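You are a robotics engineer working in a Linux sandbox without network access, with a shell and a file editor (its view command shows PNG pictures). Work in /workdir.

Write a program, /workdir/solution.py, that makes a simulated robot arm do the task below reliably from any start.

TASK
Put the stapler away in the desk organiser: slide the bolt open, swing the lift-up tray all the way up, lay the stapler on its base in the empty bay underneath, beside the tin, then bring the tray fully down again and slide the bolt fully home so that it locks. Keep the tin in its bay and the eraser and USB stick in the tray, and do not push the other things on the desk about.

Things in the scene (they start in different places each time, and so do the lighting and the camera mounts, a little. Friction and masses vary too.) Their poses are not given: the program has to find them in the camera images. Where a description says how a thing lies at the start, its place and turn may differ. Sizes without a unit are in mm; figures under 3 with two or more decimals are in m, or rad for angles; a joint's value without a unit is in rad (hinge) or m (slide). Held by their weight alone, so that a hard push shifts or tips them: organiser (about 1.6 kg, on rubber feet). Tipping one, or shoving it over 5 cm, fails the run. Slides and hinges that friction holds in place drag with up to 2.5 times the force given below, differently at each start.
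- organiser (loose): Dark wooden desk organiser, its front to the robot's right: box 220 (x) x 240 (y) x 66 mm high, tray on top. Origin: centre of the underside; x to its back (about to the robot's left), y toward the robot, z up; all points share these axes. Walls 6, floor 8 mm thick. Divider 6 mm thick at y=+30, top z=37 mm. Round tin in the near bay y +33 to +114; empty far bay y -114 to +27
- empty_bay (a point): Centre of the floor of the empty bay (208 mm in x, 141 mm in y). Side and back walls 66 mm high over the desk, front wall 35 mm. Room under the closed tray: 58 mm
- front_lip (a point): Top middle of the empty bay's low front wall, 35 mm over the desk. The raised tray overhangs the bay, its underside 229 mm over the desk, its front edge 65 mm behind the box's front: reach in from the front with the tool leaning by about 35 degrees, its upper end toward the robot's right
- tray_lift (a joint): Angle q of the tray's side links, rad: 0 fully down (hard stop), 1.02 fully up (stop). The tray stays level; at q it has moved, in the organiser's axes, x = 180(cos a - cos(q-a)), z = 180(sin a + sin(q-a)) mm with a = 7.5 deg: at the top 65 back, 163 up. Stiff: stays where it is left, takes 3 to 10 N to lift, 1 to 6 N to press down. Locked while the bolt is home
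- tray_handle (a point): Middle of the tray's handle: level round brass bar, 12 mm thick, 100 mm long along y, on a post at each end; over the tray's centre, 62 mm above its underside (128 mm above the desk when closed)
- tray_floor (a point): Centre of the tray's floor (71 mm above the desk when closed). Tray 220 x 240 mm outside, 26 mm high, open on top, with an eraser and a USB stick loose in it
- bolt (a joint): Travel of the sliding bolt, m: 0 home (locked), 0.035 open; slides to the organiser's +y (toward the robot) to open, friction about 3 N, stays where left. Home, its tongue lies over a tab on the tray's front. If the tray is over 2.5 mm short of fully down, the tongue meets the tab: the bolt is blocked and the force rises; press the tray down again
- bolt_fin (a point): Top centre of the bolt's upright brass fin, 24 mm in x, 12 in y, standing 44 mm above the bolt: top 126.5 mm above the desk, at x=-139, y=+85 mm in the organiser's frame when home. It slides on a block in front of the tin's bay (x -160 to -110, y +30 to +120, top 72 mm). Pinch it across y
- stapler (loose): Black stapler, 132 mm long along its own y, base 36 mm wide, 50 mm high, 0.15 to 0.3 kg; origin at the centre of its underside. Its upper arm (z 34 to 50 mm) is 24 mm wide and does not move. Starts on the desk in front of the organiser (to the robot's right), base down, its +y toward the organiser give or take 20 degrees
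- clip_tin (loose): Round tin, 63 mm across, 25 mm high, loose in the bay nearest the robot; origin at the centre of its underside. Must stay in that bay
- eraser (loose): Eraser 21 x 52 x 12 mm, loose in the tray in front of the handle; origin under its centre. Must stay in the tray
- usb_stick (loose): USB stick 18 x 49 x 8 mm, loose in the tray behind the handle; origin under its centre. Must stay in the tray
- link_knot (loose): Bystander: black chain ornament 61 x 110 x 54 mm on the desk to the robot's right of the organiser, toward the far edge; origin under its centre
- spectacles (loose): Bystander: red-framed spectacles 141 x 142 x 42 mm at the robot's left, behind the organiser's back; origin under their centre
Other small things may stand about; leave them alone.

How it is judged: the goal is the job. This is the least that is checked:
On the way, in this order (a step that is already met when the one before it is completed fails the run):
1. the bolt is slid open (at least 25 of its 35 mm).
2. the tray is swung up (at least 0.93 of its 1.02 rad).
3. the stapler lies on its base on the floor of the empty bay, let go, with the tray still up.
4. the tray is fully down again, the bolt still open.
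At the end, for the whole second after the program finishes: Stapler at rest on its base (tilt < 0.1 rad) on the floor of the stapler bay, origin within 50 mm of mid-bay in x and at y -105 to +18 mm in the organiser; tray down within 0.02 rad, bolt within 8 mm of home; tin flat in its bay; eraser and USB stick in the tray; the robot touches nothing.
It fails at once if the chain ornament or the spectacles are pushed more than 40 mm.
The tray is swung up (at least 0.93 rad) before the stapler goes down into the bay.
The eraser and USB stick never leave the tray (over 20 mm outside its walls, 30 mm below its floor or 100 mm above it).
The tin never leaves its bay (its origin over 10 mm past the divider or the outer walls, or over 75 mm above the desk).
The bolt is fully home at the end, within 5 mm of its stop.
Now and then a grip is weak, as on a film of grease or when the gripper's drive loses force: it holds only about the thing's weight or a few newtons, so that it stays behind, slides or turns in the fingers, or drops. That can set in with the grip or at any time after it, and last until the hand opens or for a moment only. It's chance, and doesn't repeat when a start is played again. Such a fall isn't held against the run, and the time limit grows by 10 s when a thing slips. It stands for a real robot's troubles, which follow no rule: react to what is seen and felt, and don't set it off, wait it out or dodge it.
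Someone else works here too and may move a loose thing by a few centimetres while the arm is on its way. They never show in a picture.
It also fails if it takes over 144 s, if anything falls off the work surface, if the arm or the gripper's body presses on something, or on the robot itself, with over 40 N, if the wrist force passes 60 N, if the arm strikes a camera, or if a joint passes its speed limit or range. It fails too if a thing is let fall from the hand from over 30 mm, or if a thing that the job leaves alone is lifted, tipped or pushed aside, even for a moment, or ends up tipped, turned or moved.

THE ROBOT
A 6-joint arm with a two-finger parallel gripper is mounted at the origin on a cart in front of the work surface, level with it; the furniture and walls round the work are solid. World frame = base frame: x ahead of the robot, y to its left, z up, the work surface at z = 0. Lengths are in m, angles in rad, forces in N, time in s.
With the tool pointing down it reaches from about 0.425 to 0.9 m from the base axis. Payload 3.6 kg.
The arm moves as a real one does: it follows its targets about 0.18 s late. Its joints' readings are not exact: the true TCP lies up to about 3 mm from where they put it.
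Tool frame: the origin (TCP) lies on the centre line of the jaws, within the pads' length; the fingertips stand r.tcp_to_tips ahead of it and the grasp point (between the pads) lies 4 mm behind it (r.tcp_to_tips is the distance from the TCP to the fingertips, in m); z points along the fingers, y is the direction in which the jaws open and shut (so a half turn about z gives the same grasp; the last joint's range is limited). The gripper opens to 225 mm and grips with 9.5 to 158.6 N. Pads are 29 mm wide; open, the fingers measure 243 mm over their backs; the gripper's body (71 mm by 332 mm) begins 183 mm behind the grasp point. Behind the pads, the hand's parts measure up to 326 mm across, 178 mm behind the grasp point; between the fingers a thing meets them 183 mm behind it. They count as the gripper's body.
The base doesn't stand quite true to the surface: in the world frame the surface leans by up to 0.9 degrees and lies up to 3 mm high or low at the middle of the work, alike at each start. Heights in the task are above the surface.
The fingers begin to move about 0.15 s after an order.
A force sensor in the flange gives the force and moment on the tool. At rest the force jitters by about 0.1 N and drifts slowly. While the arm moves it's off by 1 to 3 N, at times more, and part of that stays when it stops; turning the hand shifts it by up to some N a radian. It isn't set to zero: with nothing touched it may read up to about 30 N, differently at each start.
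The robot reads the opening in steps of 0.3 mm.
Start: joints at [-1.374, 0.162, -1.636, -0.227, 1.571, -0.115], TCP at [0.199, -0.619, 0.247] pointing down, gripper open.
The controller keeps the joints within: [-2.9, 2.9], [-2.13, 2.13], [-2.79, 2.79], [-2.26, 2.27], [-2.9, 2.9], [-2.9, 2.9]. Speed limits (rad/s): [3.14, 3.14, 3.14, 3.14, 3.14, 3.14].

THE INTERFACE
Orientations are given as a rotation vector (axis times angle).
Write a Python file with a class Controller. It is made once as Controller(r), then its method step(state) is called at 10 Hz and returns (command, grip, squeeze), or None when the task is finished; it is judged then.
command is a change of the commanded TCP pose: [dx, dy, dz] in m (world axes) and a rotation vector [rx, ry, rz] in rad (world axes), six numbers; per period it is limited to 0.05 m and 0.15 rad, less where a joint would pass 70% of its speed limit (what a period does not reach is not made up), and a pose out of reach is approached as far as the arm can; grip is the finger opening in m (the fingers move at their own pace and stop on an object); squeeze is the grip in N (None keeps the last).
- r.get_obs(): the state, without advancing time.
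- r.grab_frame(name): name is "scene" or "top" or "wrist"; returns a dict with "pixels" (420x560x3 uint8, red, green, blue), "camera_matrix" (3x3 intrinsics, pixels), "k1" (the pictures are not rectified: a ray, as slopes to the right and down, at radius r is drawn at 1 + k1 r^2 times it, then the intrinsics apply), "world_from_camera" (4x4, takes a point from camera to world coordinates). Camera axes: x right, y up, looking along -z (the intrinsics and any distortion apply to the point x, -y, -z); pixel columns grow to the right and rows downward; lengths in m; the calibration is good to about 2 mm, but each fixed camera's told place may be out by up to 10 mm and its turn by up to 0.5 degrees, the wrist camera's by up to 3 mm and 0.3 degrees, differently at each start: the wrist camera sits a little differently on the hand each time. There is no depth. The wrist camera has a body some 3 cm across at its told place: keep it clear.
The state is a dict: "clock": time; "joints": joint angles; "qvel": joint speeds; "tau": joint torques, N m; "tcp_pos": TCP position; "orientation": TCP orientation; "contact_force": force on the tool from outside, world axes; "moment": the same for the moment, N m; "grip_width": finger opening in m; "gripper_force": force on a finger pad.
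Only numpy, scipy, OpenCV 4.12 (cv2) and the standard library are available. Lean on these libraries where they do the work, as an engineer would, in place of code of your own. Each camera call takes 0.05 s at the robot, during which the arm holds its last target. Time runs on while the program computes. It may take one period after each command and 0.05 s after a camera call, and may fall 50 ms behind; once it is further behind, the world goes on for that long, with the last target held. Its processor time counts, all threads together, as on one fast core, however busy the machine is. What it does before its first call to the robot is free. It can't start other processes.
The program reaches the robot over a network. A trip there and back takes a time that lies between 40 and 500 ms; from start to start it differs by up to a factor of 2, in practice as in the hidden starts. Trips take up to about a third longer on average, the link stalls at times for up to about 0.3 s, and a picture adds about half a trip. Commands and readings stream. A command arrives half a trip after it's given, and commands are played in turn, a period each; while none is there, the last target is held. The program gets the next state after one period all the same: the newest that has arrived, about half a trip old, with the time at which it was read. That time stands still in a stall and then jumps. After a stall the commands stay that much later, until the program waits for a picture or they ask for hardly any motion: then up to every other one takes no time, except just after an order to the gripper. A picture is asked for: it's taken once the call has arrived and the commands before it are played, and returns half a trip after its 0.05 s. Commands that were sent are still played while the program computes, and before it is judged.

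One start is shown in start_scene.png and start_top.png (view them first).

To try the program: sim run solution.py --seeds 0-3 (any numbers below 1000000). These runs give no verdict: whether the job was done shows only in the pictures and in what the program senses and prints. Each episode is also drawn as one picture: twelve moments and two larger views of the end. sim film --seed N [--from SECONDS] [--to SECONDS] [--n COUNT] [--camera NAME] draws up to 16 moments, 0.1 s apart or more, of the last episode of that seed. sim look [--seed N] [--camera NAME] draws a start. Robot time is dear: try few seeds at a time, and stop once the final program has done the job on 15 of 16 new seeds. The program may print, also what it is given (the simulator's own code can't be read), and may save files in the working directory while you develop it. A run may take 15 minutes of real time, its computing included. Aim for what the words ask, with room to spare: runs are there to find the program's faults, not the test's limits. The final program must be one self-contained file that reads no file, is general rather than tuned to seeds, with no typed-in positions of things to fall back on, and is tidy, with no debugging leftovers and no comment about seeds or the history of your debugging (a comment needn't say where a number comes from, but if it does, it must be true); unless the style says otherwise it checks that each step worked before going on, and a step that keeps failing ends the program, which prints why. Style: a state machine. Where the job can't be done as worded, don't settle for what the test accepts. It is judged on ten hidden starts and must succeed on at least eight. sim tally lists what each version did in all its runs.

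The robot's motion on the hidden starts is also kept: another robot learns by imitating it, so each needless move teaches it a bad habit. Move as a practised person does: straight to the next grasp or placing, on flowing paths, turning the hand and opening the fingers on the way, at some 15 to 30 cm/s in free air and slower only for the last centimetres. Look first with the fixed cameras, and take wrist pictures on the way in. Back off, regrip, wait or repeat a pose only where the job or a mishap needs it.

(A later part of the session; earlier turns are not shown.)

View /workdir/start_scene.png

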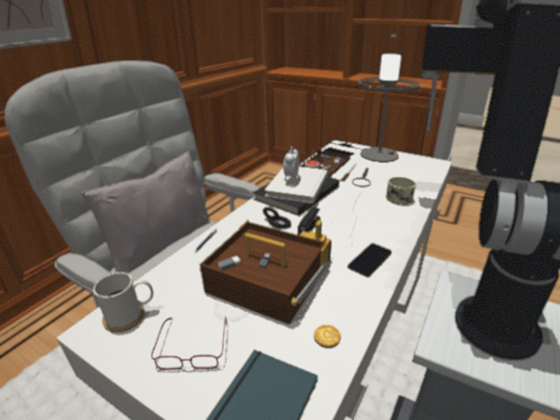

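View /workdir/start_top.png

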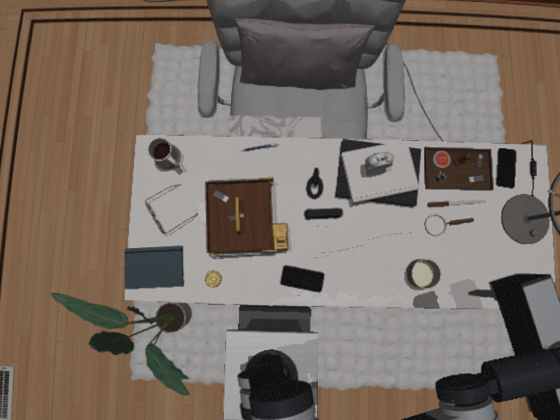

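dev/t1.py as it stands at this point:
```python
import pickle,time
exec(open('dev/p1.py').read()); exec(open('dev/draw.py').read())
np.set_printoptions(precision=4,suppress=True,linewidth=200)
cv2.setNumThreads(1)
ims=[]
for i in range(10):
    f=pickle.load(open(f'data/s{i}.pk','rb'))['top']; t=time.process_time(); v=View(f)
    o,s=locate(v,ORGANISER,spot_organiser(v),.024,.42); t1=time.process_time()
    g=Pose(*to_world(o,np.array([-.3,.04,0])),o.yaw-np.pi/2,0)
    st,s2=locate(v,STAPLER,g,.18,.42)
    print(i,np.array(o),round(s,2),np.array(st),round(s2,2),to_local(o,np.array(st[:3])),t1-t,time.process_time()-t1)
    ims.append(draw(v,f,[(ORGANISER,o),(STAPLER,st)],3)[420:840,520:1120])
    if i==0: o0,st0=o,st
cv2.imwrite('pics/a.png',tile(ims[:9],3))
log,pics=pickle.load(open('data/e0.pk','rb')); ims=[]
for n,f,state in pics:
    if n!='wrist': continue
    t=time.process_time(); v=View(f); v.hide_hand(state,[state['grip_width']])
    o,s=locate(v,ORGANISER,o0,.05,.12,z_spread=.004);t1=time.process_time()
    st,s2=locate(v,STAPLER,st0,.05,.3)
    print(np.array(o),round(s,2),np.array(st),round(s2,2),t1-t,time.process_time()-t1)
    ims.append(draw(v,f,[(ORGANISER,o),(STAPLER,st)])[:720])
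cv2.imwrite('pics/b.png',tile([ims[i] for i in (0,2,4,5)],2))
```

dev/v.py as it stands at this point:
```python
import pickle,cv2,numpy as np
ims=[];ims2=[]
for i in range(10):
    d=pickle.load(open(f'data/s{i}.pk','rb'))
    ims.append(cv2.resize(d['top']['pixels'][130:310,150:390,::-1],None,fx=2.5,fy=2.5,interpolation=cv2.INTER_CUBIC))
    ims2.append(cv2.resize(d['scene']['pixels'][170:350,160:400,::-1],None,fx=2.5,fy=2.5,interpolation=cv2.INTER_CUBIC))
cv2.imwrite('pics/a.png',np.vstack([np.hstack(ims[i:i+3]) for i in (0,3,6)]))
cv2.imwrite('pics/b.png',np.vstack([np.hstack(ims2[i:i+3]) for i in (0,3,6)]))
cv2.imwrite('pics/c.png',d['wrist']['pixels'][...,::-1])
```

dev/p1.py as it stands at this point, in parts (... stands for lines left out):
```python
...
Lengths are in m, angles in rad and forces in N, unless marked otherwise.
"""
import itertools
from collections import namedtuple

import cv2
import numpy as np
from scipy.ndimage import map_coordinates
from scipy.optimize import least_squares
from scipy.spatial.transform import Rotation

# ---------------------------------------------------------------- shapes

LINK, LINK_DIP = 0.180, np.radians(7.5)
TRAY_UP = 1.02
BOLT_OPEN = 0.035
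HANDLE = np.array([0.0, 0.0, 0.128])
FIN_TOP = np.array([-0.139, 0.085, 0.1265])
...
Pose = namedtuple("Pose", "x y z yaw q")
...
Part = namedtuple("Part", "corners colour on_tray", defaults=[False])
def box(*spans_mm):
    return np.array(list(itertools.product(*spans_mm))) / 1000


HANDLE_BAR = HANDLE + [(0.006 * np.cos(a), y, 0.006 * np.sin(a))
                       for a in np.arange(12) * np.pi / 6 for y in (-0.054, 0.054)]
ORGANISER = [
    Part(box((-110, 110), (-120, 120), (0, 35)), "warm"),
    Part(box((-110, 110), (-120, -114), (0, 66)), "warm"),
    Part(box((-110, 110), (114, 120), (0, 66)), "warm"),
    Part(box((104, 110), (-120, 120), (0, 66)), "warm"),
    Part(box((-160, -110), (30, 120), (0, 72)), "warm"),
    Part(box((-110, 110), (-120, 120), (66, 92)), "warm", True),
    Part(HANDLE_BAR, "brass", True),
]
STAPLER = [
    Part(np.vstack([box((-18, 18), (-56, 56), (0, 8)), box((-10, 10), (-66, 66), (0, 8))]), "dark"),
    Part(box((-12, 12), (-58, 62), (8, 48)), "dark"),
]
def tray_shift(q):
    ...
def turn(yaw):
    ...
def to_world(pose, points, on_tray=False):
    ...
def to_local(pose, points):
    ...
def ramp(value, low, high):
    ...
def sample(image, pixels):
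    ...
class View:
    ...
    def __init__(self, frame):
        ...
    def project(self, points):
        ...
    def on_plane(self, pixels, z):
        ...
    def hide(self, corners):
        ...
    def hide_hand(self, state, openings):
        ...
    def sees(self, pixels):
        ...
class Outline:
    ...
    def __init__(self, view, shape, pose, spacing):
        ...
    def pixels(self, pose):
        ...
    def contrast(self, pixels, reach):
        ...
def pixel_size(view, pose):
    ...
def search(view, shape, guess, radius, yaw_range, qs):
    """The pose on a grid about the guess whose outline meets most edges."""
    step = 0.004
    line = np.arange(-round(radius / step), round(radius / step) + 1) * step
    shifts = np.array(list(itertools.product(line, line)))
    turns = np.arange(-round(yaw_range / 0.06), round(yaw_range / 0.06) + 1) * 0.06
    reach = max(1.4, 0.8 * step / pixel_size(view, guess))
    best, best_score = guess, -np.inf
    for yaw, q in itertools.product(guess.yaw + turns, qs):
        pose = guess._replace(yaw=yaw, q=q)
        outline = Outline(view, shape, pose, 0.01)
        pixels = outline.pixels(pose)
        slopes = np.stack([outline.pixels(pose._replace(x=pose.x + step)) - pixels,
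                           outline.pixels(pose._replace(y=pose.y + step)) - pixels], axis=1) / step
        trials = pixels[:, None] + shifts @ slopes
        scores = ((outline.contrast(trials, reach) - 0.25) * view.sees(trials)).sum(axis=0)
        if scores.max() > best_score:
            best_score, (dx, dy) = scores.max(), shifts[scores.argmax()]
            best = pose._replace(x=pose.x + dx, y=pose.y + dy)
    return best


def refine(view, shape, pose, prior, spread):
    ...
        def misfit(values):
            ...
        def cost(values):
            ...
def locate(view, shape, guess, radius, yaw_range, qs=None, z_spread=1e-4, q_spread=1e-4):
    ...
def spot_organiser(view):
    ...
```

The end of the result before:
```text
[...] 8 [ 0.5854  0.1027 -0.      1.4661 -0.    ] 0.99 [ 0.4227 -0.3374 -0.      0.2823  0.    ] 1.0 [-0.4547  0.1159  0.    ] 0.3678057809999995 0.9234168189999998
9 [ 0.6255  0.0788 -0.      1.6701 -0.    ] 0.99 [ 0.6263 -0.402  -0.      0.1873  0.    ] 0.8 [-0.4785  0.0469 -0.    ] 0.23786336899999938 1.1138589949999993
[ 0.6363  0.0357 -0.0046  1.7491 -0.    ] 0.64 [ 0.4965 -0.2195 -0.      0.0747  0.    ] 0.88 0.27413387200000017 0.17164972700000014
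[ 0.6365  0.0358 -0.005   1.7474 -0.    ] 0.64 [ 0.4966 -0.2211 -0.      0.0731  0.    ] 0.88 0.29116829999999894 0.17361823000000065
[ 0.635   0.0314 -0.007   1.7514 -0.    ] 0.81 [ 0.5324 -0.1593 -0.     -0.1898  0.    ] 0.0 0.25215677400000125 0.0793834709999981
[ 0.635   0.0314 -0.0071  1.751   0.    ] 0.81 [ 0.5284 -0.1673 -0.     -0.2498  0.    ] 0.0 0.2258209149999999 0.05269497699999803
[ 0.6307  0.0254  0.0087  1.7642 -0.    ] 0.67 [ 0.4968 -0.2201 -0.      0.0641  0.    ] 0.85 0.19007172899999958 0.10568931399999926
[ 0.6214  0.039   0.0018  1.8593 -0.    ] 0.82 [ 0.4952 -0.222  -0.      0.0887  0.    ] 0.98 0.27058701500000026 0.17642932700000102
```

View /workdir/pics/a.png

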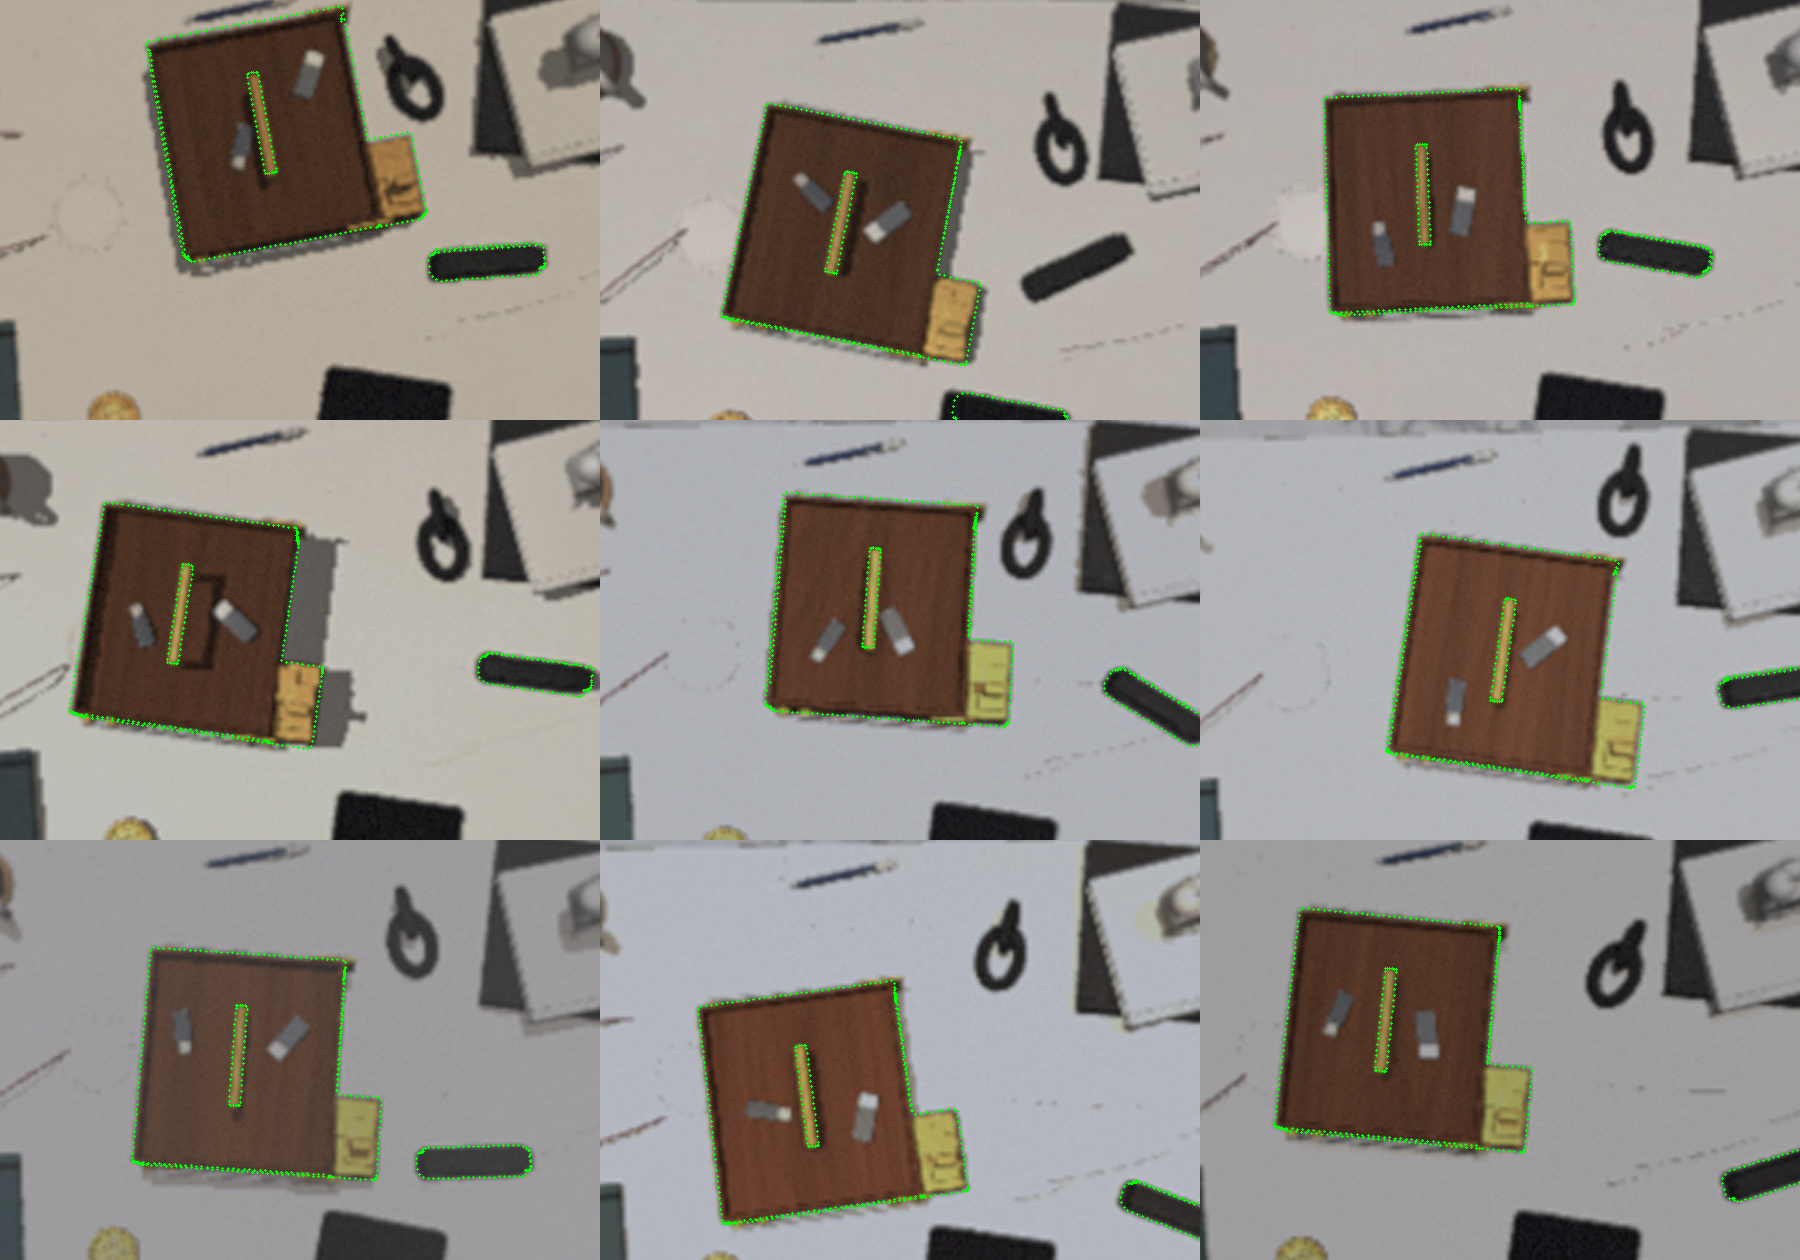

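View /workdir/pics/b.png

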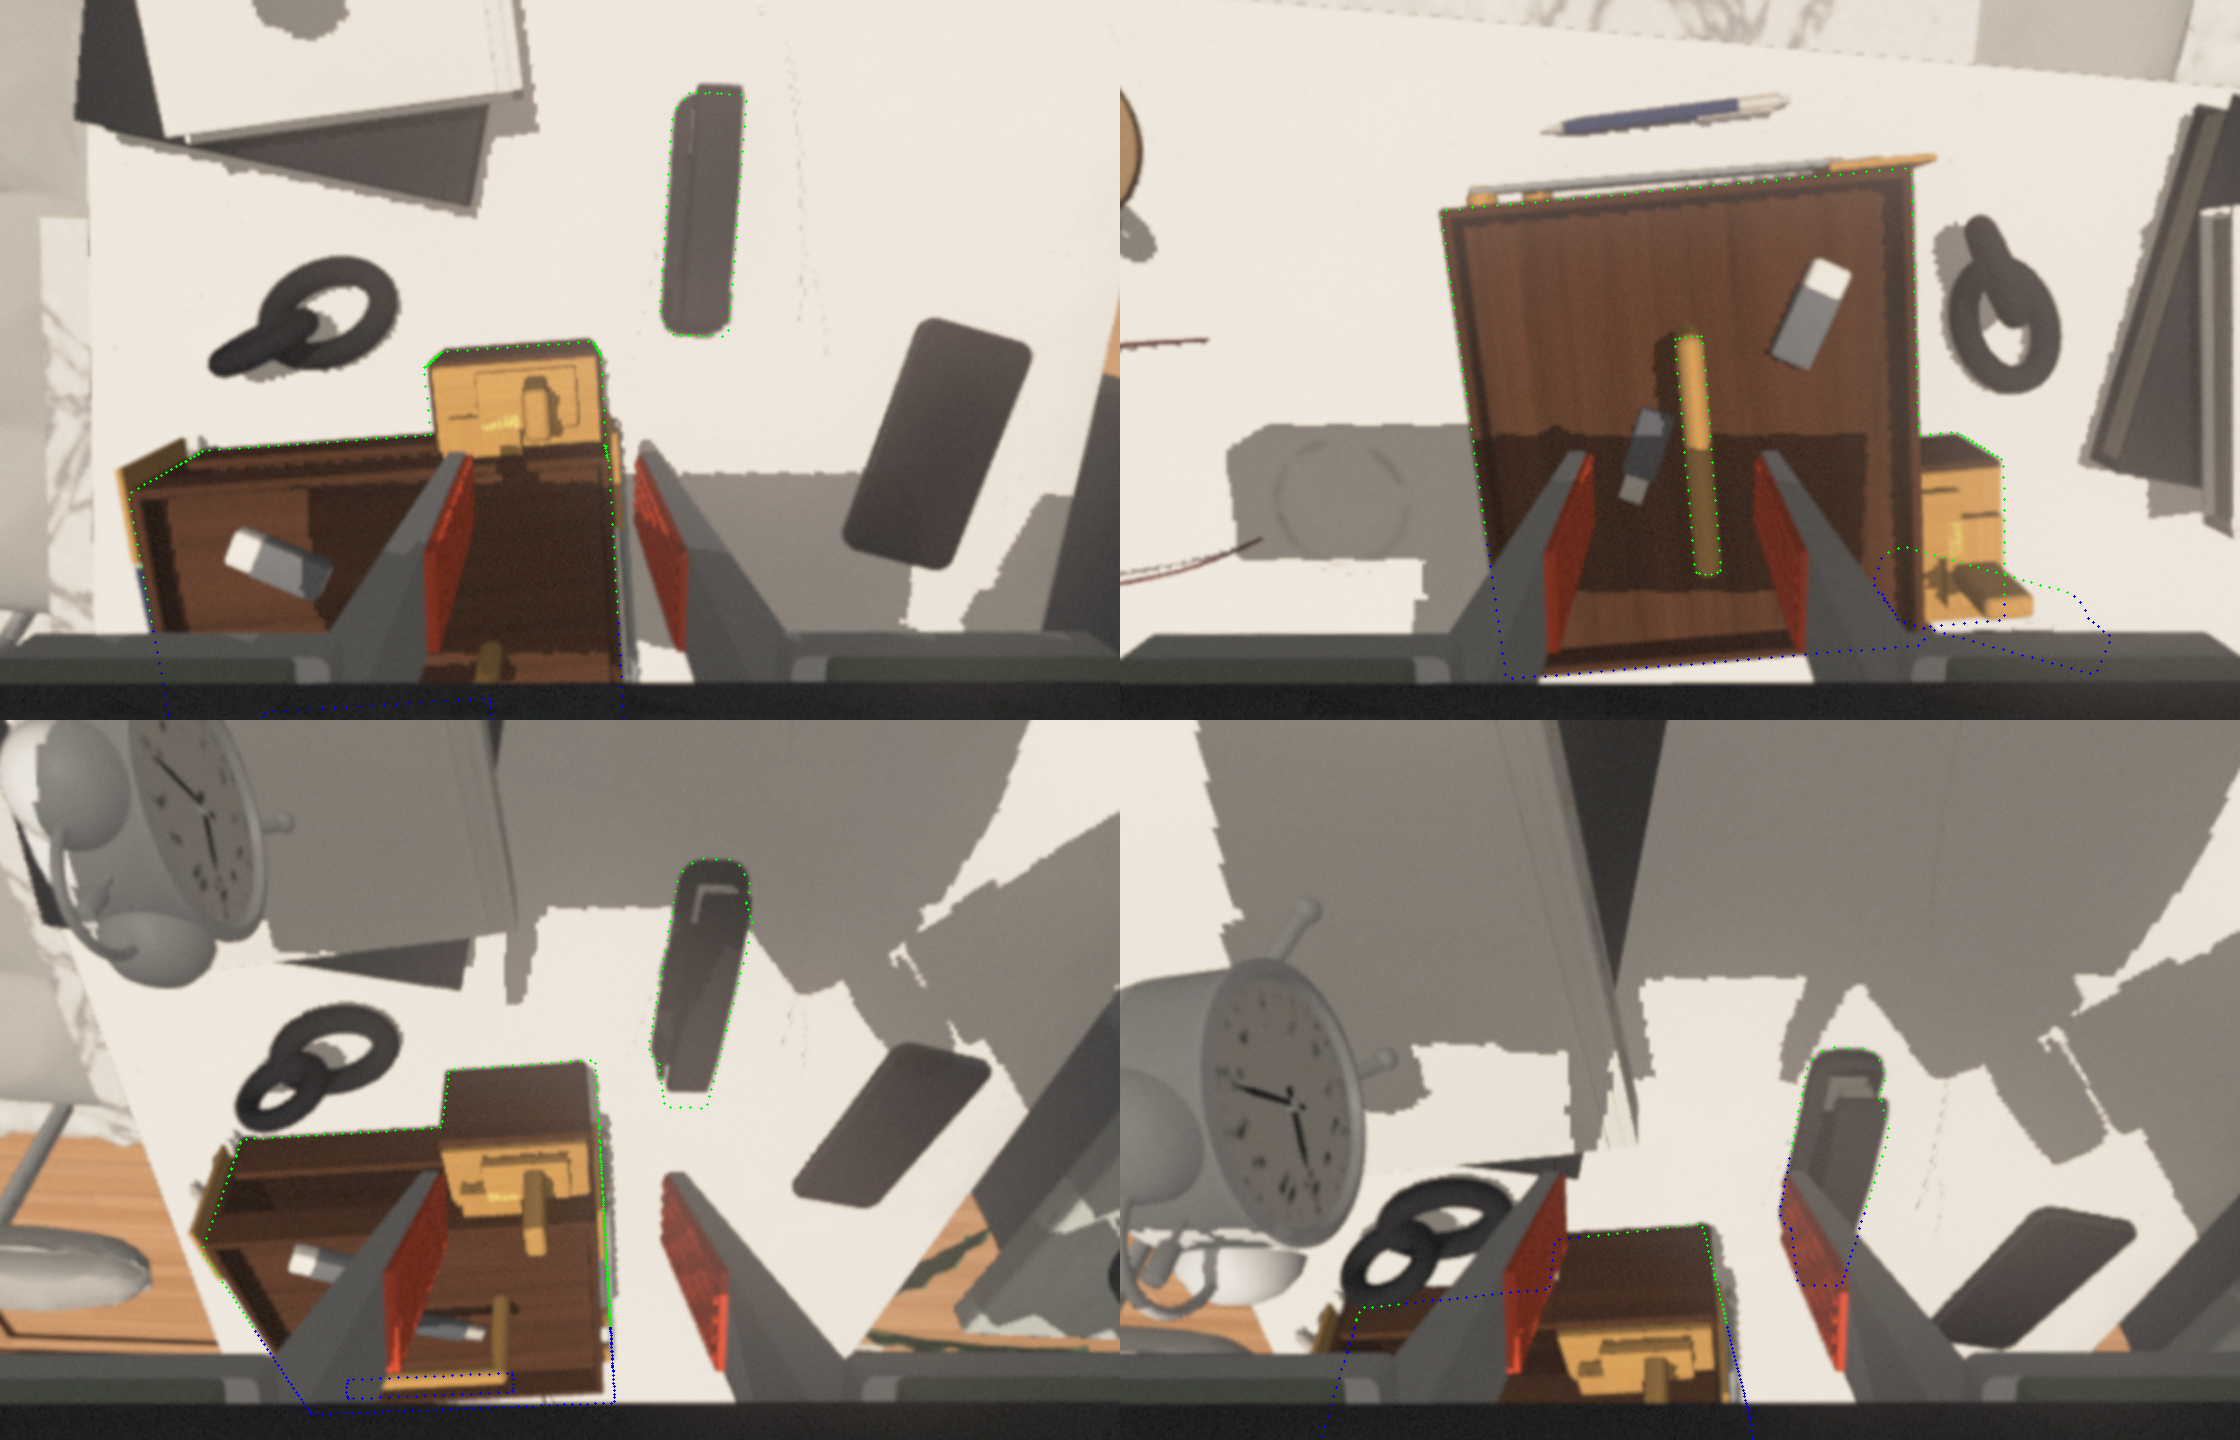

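```bash
cd /workdir; cat > dev/t2.py <<'E'
import pickle,time
exec(open('dev/p1.py').read())
np.set_printoptions(precision=4,suppress=True,linewidth=200)
log,pics=pickle.load(open('data/e0.pk','rb'))
V={i:View(pics[i][1]) for i in (2,5,6,8)}
def tri(d):
    A=np.zeros((3,3));b=np.zeros(3)
    for i,uv in d.items():
        v=V[i]; r=v.on_plane(np.array([uv])/2-.25,0)[0]-v.origin; r/=np.linalg.norm(r); M=np.eye(3)-np.outer(r,r); A+=M;b+=M@v.origin
    return np.linalg.solve(A,b)
o=Pose(.6357,.033,-.005,1.75,0)
for n,d in dict(tf={2:(118,470),5:(817,157),6:(191,513)},tr={2:(140,565),5:(710,165)},bf={2:(186,440),6:(222,427)},
   trayc={2:(130,492),5:(793,170),6:(203,527)},blk={2:(443,351),5:(836,434),6:(447,350)},blkt={2:(426,365),5:(883,460),6:(441,420)},fin={2:(537,413),5:(892,606),6:(536,522)}).items(): print(n,to_local(o,tri(d)))
s=Pose(.4966,-.221,-.005,.073,0)
for n,d in dict(rl={2:(698,85),6:(703,179)},rr={2:(744,87),6:(749,179)},fl={2:(690,328),6:(668,371)}).items(): print(n,to_local(s,tri(d)))
ims=[]
for i in (4,7,3,0):
    d=pickle.load(open(f'data/s{i}.pk','rb')); v=View(d['scene']); 
    P={4:(.4829,-.2958),7:(.3856,-.3227),3:(.517,-.2669),0:(.488,-.207)}[i]
    u=v.project(np.array([*P,.02])).astype(int); ims.append(cv2.resize(d['scene']['pixels'][u[1]-25:u[1]+25,u[0]-25:u[0]+25,::-1],None,fx=9,fy=9,interpolation=cv2.INTER_CUBIC))
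cv2.imwrite('pics/a.png',np.hstack(ims))
E
python3 dev/t2.py
```

View /workdir/pics/a.png

```text
tf [-0.1183 -0.1243  0.0946]
tr [-0.069  -0.1236  0.0944]
bf [-0.1172 -0.1245  0.0221]
trayc [-0.1071 -0.1197  0.0968]
blk [-0.1573  0.0288  0.0038]
blkt [-0.1588  0.0294  0.0675]
fin [-0.1402  0.0843  0.128 ]
rl [ 0.0111 -0.0609  0.0371]
rr [-0.0121 -0.061   0.0358]
fl [0.0086 0.0636 0.039 ]
```

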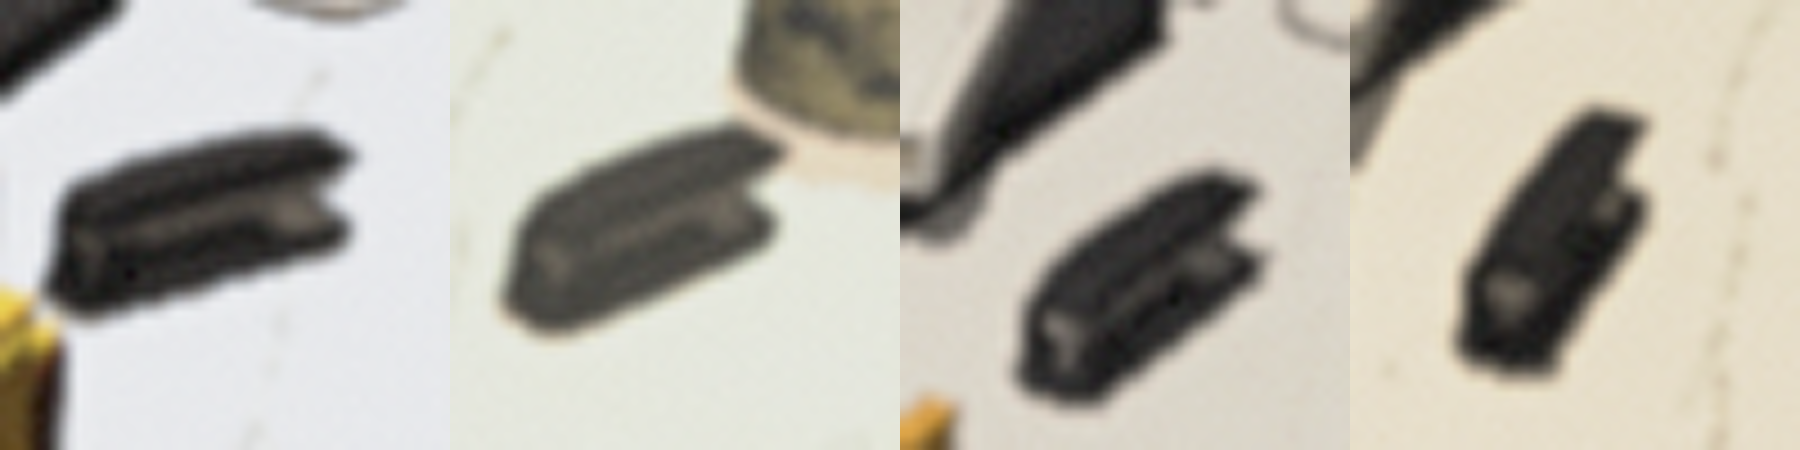

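```bash
cd /workdir; python3 - <<'E'
s=open('dev/p1.py').read()
s=s.replace('''    Part(HANDLE_BAR, "brass", True),''','''    Part(box((-119, -69), (-125, -121), (20, 92)), "warm", True),
    Part(box((-119, -69), (121, 125), (20, 92)), "warm", True),
    Part(HANDLE_BAR, "brass", True),''')
s=s.replace('''    Part(box((-12, 12), (-58, 62), (8, 48)), "dark"),''','''    Part(np.vstack([box((-12, 12), (-62, 62), (38,)), box((-12, 12), (-45, -10), (49,)),
                    box((-12, 12), (-40, 62), (8,))]), "dark"),''')
s=s.replace('''    step = 0.004
    line''','''    step = max(0.004, 2 * pixel_size(view, guess))
    line''')
s=s.replace('''np.arange(-round(yaw_range / 0.06), round(yaw_range / 0.06) + 1) * 0.06''','''np.arange(-round(yaw_range / 0.09), round(yaw_range / 0.09) + 1) * 0.09''')
s=s.replace("Outline(view, shape, pose, 0.01)","Outline(view, shape, pose, 0.014)")
s=s.replace("from scipy.ndimage import map_coordinates","from scipy.ndimage import map_coordinates, uniform_filter1d")
open('dev/p1.py','w').write(s)
E
cat > dev/p2.py <<'E'


# ---------------------------------------------------------------- motion

PERIOD = 0.1
FAST, BRISK, GENTLE, CREEP = 0.28, 0.18, 0.08, 0.015
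TURN_RATE = 1.3
BLEND = 0.35


def hand_pose(position, yaw, lean=0.0):
    """The camera's side of the hand faces yaw, and the hand's upper end leans that way."""
    return np.r_[position, yaw, lean]


def orientation(hand):
    return Rotation.from_euler("ZYX", [hand[3], hand[4], np.pi])


def plan(start, legs):
    """Hand poses, one a period, through (pose, speed) legs with the corners rounded."""
    poses = np.array([start] + [pose for pose, _ in legs])
    moves = np.diff(poses, axis=0)
    spans = np.maximum(np.linalg.norm(moves[:, :3], axis=1) / [speed for _, speed in legs],
                       np.linalg.norm(moves[:, 3:], axis=1) / TURN_RATE)
    knots = np.r_[0, np.cumsum(spans + 1e-6)]
    tick = PERIOD / 10
    times = np.arange(10 * np.ceil((knots[-1] + BLEND) / PERIOD) + 1) * tick - BLEND / 2
    path = np.column_stack([np.interp(times, knots, column) for column in poses.T])
    return uniform_filter1d(path, round(BLEND / tick), axis=0, mode="nearest")[10::10]


# ---------------------------------------------------------------- the job

LEAN = np.radians(25)
STAPLER_GRIP = np.array([0.0, -0.013, 0.040])
BAY_SPOT = np.array([-0.019, -0.040, 0.008])
CARRY_HEIGHT = 0.072
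GATE_X = -0.24


class Setback(Exception):
    pass


class Controller:
    def __init__(self, r):
        cv2.setNumThreads(1)
        self.robot = r
        self.state = None
        self.hand = None
        self.opening, self.squeeze = 0.05, 40.0
        self.organiser = self.stapler = None
        self.bolt = 0.0
        self.machine = self.run()

    def step(self, state):
        self.state = state
        if self.hand is None:
            x_axis = Rotation.from_rotvec(state["orientation"]).apply([1, 0, 0])
            self.hand = hand_pose(state["tcp_pos"], np.arctan2(x_axis[1], x_axis[0]))
        target = next(self.machine, None)
        if target is None:
            return None
        command = np.r_[target[:3] - self.hand[:3], (orientation(target) * orientation(self.hand).inv()).as_rotvec()]
        self.hand = target
        return command, self.opening, self.squeeze

    def run(self):
        name = "survey"
        while name:
            self.note(name)
            name = yield from getattr(self, name)()

    def note(self, *a):
        print(round(self.state["clock"], 1), *a)

    def glide(self, *legs):
        yield from plan(self.hand, legs)

    def hold(self, n):
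        for _ in range(n):
            yield self.hand

    def look(self, camera="wrist"):
        before = self.state["grip_width"]
        view = View(self.robot.grab_frame(camera))
        self.state = self.robot.get_obs()
        if camera == "wrist":
            view.hide_hand(self.state, [self.state["grip_width"]])
        return view

    def find(self, view, shape, guess, *a, **k):
        pose, share = locate(view, shape, guess, *a, **k)
        self.note("org" if shape is ORGANISER else "stapler", np.round(pose, 4), round(share, 2))
        return pose

    def close(self):
        self.opening = 0.0
        for _ in range(25):
            yield self.hand
            if self.state["gripper_force"] > 5 or self.state["grip_width"] < 0.004:
                break

    def at_fin(self, travel, rise):
        o = self.organiser
        return hand_pose(to_world(o, FIN_TOP + [0, travel, rise]), o.yaw - np.pi)

    def at_handle(self, q, rise):
        o = self.organiser
        return hand_pose(to_world(o, HANDLE + tray_shift(q) + [0, 0, rise]), o.yaw - np.pi / 2)

    def at_stapler(self, pose, rise=0.0):
        return hand_pose(to_world(pose, STAPLER_GRIP + [0, 0, rise]), pose.yaw - np.pi / 2, LEAN)

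    def stapler_at(self, x, y, z):
        o = self.organiser
        return Pose(*to_world(o, np.array([x, y, z])), o.yaw - np.pi / 2, 0.0)

    def survey(self):
        view = self.look("top")
        self.organiser = self.find(view, ORGANISER, spot_organiser(view), 0.025, 0.45)
        self.stapler = self.find(view, STAPLER, self.stapler_at(-0.34, 0.06, 0)._replace(yaw=0), 0.19, 0.8)
        yield from ()
        return "open_bolt"

    def open_bolt(self):
        self.opening = 0.05
        yield from self.glide((self.at_fin(0, 0.05), FAST))
        self.organiser = self.find(self.look(), ORGANISER, self.organiser, 0.05, 0.1, z_spread=0.002)
        yield from self.glide((self.at_fin(0, 0.02), BRISK), (self.at_fin(0, -0.018), GENTLE))
        yield from self.close()
        yield from self.glide((self.at_fin(0.035, -0.018), 0.05))
        yield from self.hold(6)
        self.opening = 0.05
        yield from self.hold(1)
        self.organiser = self.find(self.look(), ORGANISER, self.organiser, 0.01, 0, z_spread=0.002)
        return "raise_tray"

    def raise_tray(self):
        yield from self.glide((self.at_fin(0.035, 0.035), BRISK), (self.at_handle(0, 0.05), FAST))
        self.organiser = self.find(self.look(), ORGANISER, self.organiser, 0.05, 0.1, z_spread=0.002)
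        yield from self.glide((self.at_handle(0, 0.025), BRISK), (self.at_handle(0, -0.010), GENTLE))
        yield from self.close()
        yield from self.glide(*[(self.at_handle(q, -0.010), 0.12) for q in np.linspace(0.05, 0.96, 15)], (self.at_handle(1.02, -0.010), 0.03))
        yield from self.hold(6)
        self.opening = 0.05
        yield from self.hold(1)
        self.organiser = self.find(self.look(), ORGANISER, self.organiser._replace(q=1.02), 0.01, 0, q_spread=0.1)
        return "pick"

    def pick(self):
        o = self.organiser
        hover = self.at_stapler(self.stapler, 0.07)
        out = hand_pose(to_world(o, np.array([-0.11, 0.02, 0.31])), (self.hand[3] + hover[3]) / 2, LEAN / 2)
        yield from self.glide((self.at_handle(1.02, 0.04), BRISK))
        self.opening = 0.07
        yield from self.glide((out, FAST), (hover, FAST))
        self.stapler = self.find(self.look(), STAPLER, self.stapler._replace(z=o.z), 0.06, 0.4)
        yield from self.glide((self.at_stapler(self.stapler, 0.04), BRISK), (self.at_stapler(self.stapler), GENTLE))
        yield from self.close()
        x, y, _ = to_local(o, self.stapler[:3])
        gate = self.stapler_at(GATE_X, BAY_SPOT[1], CARRY_HEIGHT)
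        up = self.stapler_at(min(x, GATE_X - 0.01), y, CARRY_HEIGHT)._replace(yaw=self.stapler.yaw)
        yield from self.glide((self.at_stapler(up), BRISK), (self.at_stapler(gate), BRISK))
        view = self.look()
        self.find(view, STAPLER, gate, 0.02, 0)
        self.organiser = self.find(view, ORGANISER, self.organiser, 0.05, 0.1)
        x, y, z = BAY_SPOT
        yield from self.glide((self.at_stapler(self.stapler_at(x, y, CARRY_HEIGHT - 0.01)), BRISK),
                              (self.at_stapler(self.stapler_at(x, y, z + 0.008)), GENTLE),
                              (self.at_stapler(self.stapler_at(x, y, z - 0.003)), CREEP))
        yield from self.hold(8)
        self.opening = 0.055
        yield from self.hold(1)
        self.find(self.look(), STAPLER, self.stapler_at(x, y, z), 0.02, 0)
        return "lower"

    def lower(self):
        o = self.organiser
        a = hand_pose(to_world(o, np.array([-0.10, -0.04, 0.17])), self.hand[3], LEAN)
        b = hand_pose(to_world(o, np.array([-0.115, -0.02, 0.31])), self.hand[3] + 0.6, LEAN / 2)
        yield from self.glide((a, BRISK), (b, FAST), (self.at_handle(1.02, 0.05), FAST))
        self.organiser = self.find(self.look(), ORGANISER, self.organiser, 0.05, 0.1, q_spread=0.1)
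        q = self.organiser.q
        yield from self.glide((self.at_handle(q, 0.025), BRISK), (self.at_handle(q, -0.010), GENTLE))
        yield from self.close()
        yield from self.glide(*[(self.at_handle(q, -0.010), 0.12) for q in np.linspace(q - .05, 0.04, 15)], (self.at_handle(-0.02, -0.010), CREEP))
        yield from self.hold(8)
        self.opening = 0.05
        yield from self.hold(1)
        self.organiser = self.find(self.look(), ORGANISER, self.organiser._replace(q=0), 0.01, 0, z_spread=0.002)
        yield from self.glide((self.at_handle(0, 0.04), BRISK), (self.at_fin(0.035, 0.05), FAST))
        self.organiser = self.find(self.look(), ORGANISER, self.organiser, 0.05, 0.1)
        yield from self.glide((self.at_fin(0.035, 0.02), BRISK), (self.at_fin(0.035, -0.018), GENTLE))
        yield from self.close()
        yield from self.glide((self.at_fin(0.006, -0.018), 0.05), (self.at_fin(-0.003, -0.018), CREEP))
        yield from self.hold(8)
        self.opening = 0.05
        yield from self.hold(1)
        self.organiser = self.find(self.look(), ORGANISER, self.organiser, 0.01, 0)
        yield from self.glide((self.at_fin(0, 0.06), BRISK))
        self.organiser = self.find(self.look(), ORGANISER, self.organiser, 0.01, 0)
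E
cat > dev/wrap.py <<'E'

import pickle as _pk
_Base=Controller; _locate=locate; _LOG=dict(log=[],pics=[],fits=[])
class _R:
    def __init__(s,r): s.r=r; s.tcp_to_tips=r.tcp_to_tips
    def get_obs(s): return s.r.get_obs()
    def grab_frame(s,n):
        f=s.r.grab_frame(n); _LOG['pics'].append((n,f,s.r.get_obs())); return f
def locate(view,shape,guess,*a,**k):
    res=_locate(view,shape,guess,*a,**k)
    _LOG['fits'].append((len(_LOG['pics'])-1,'o' if shape is ORGANISER else 's',tuple(guess),a,k,tuple(res[0]),res[1]))
    return res
class Controller(_Base):
    def __init__(s,r): _Base.__init__(s,_R(r)); s._n=0; s._f=open('/workdir/data/run_TAG.pk','wb'); s._k=dict(log=0,pics=0,fits=0)
    def step(s,st):
        out=_Base.step(s,st)
        _LOG['log'].append((st,s.hand.copy(),s.opening))
        _pk.dump({k:v[s._k[k]:] for k,v in _LOG.items()},s._f); s._f.flush(); s._k={k:len(v) for k,v in _LOG.items()}
        return out
E
cat > dev/go.sh <<'E'
#!/bin/bash
# usage: go.sh src seed...
src=$1; shift
for s in "$@"; do cat $src > dev/r_$s.py; sed "s/TAG/$s/" dev/wrap.py >> dev/r_$s.py; done
for s in "$@"; do sim run dev/r_$s.py --seeds $s > data/out_$s.txt 2>&1; cat data/out_$s.txt; rm dev/r_$s.py; done
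E
chmod +x dev/go.sh
cat > dev/an.py <<'E'
import pickle,sys,os
exec(open(os.environ.get('SRC','solution.py')).read()); exec(open('dev/draw.py').read())
np.set_printoptions(precision=4,suppress=True,linewidth=220)
def load(s):
    D=dict(log=[],pics=[],fits=[]); f=open(f'data/run_{s}.pk','rb')
    try:
        while 1:
            for k,v in pickle.load(f).items(): D[k]+=v
    except EOFError: return D
def view(p):
    v=View(p[1])
    if p[0]=='wrist': v.hide_hand(p[2],[p[2]['grip_width']])
    return v
def sheet(s,idx=None,scale=1,n=4,out='pics/a.png'):
    D=load(s); ims=[]
    for i,p in enumerate(D['pics']):
        if idx and i not in idx: continue
        im=draw(view(p),p[1],[(ORGANISER if f[1]=='o' else STAPLER,Pose(*f[5])) for f in D['fits'] if f[0]==i],scale)[:int(360*scale)].copy()
        cv2.putText(im,f"{i} t={p[2]['clock']:.1f}",(5,20),0,.6,(0,0,255),2); ims.append(im)
    cv2.imwrite(out,tile(ims,n))
def trace(s,a,b,k=1):
    for st,h,op in load(s)['log'][::k]:
        if a<=st['clock']<=b: print(f"{st['clock']:.2f}",(h[:3]*1000).round(1),(st['tcp_pos']*1000).round(1),st['contact_force'].round(1),st['moment'].round(2),op,round(st['grip_width']*1000,1),round(st['gripper_force'],1))
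E
cat dev/p1.py dev/p2.py > solution.py; dev/go.sh solution.py 1; python3 -c "
exec(open('dev/an.py').read()); sheet(1,scale=1.2,n=3)"
```

View /workdir/pics/a.png

```text
seed 1: ran (47.53 s, 0.49 s of it while the program computed)
  peaks (forces smoothed over 0.04 s; joint_speed as a share of its limit): {'wrist_N': 52.45, 'joint_speed': 0.34}
  printed:
    0.0 survey
    0.4 org [ 0.6323  0.0443 -0.      1.7381 -0.    ] 0.98
    0.4 stapler [ 0.4883 -0.2065 -0.      0.0596  0.    ] 1.0
    0.4 open_bolt
    3.8 org [ 0.6364  0.0358 -0.0043  1.7433 -0.    ] 0.88
    8.2 org [ 0.6318  0.0324  0.0047  1.755  -0.    ] 0.66
    8.2 raise_tray
    10.7 org [ 0.6358  0.0319 -0.0064  1.7562 -0.    ] 0.82
    16.1 org [ 0.6334  0.0363 -0.0064  1.7565  0.977 ] 0.84
    16.1 pick
    19.4 stapler [ 0.4952 -0.2167 -0.0064  0.0734  0.    ] 0.92
    24.0 stapler [ 0.7051 -0.1882  0.0656  0.1857  0.    ] 0.0
    24.0 org [ 0.6319  0.0436 -0.0064  1.7683  0.977 ] 0.5
    28.5 stapler [0.6669 0.0488 0.0016 0.1975 0.    ] 0.0
    28.5 lower
    31.5 org [ 0.6333  0.0372 -0.0063  1.7577  0.9679] 0.9
    37.4 org [ 0.6338  0.0372 -0.0073  1.7579  0.    ] 0.78
    39.8 org [ 0.6346  0.0418 -0.0073  1.7517  0.    ] 0.71
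    44.8 org [ 0.6374  0.0424 -0.0073  1.7502  0.    ] 0.63
    46.1 org [ 0.6368  0.0422 -0.0073  1.7514  0.    ] 0.75
seed 1 drawn, picture: /workdir/pics/film_12_1.png
1 run
```

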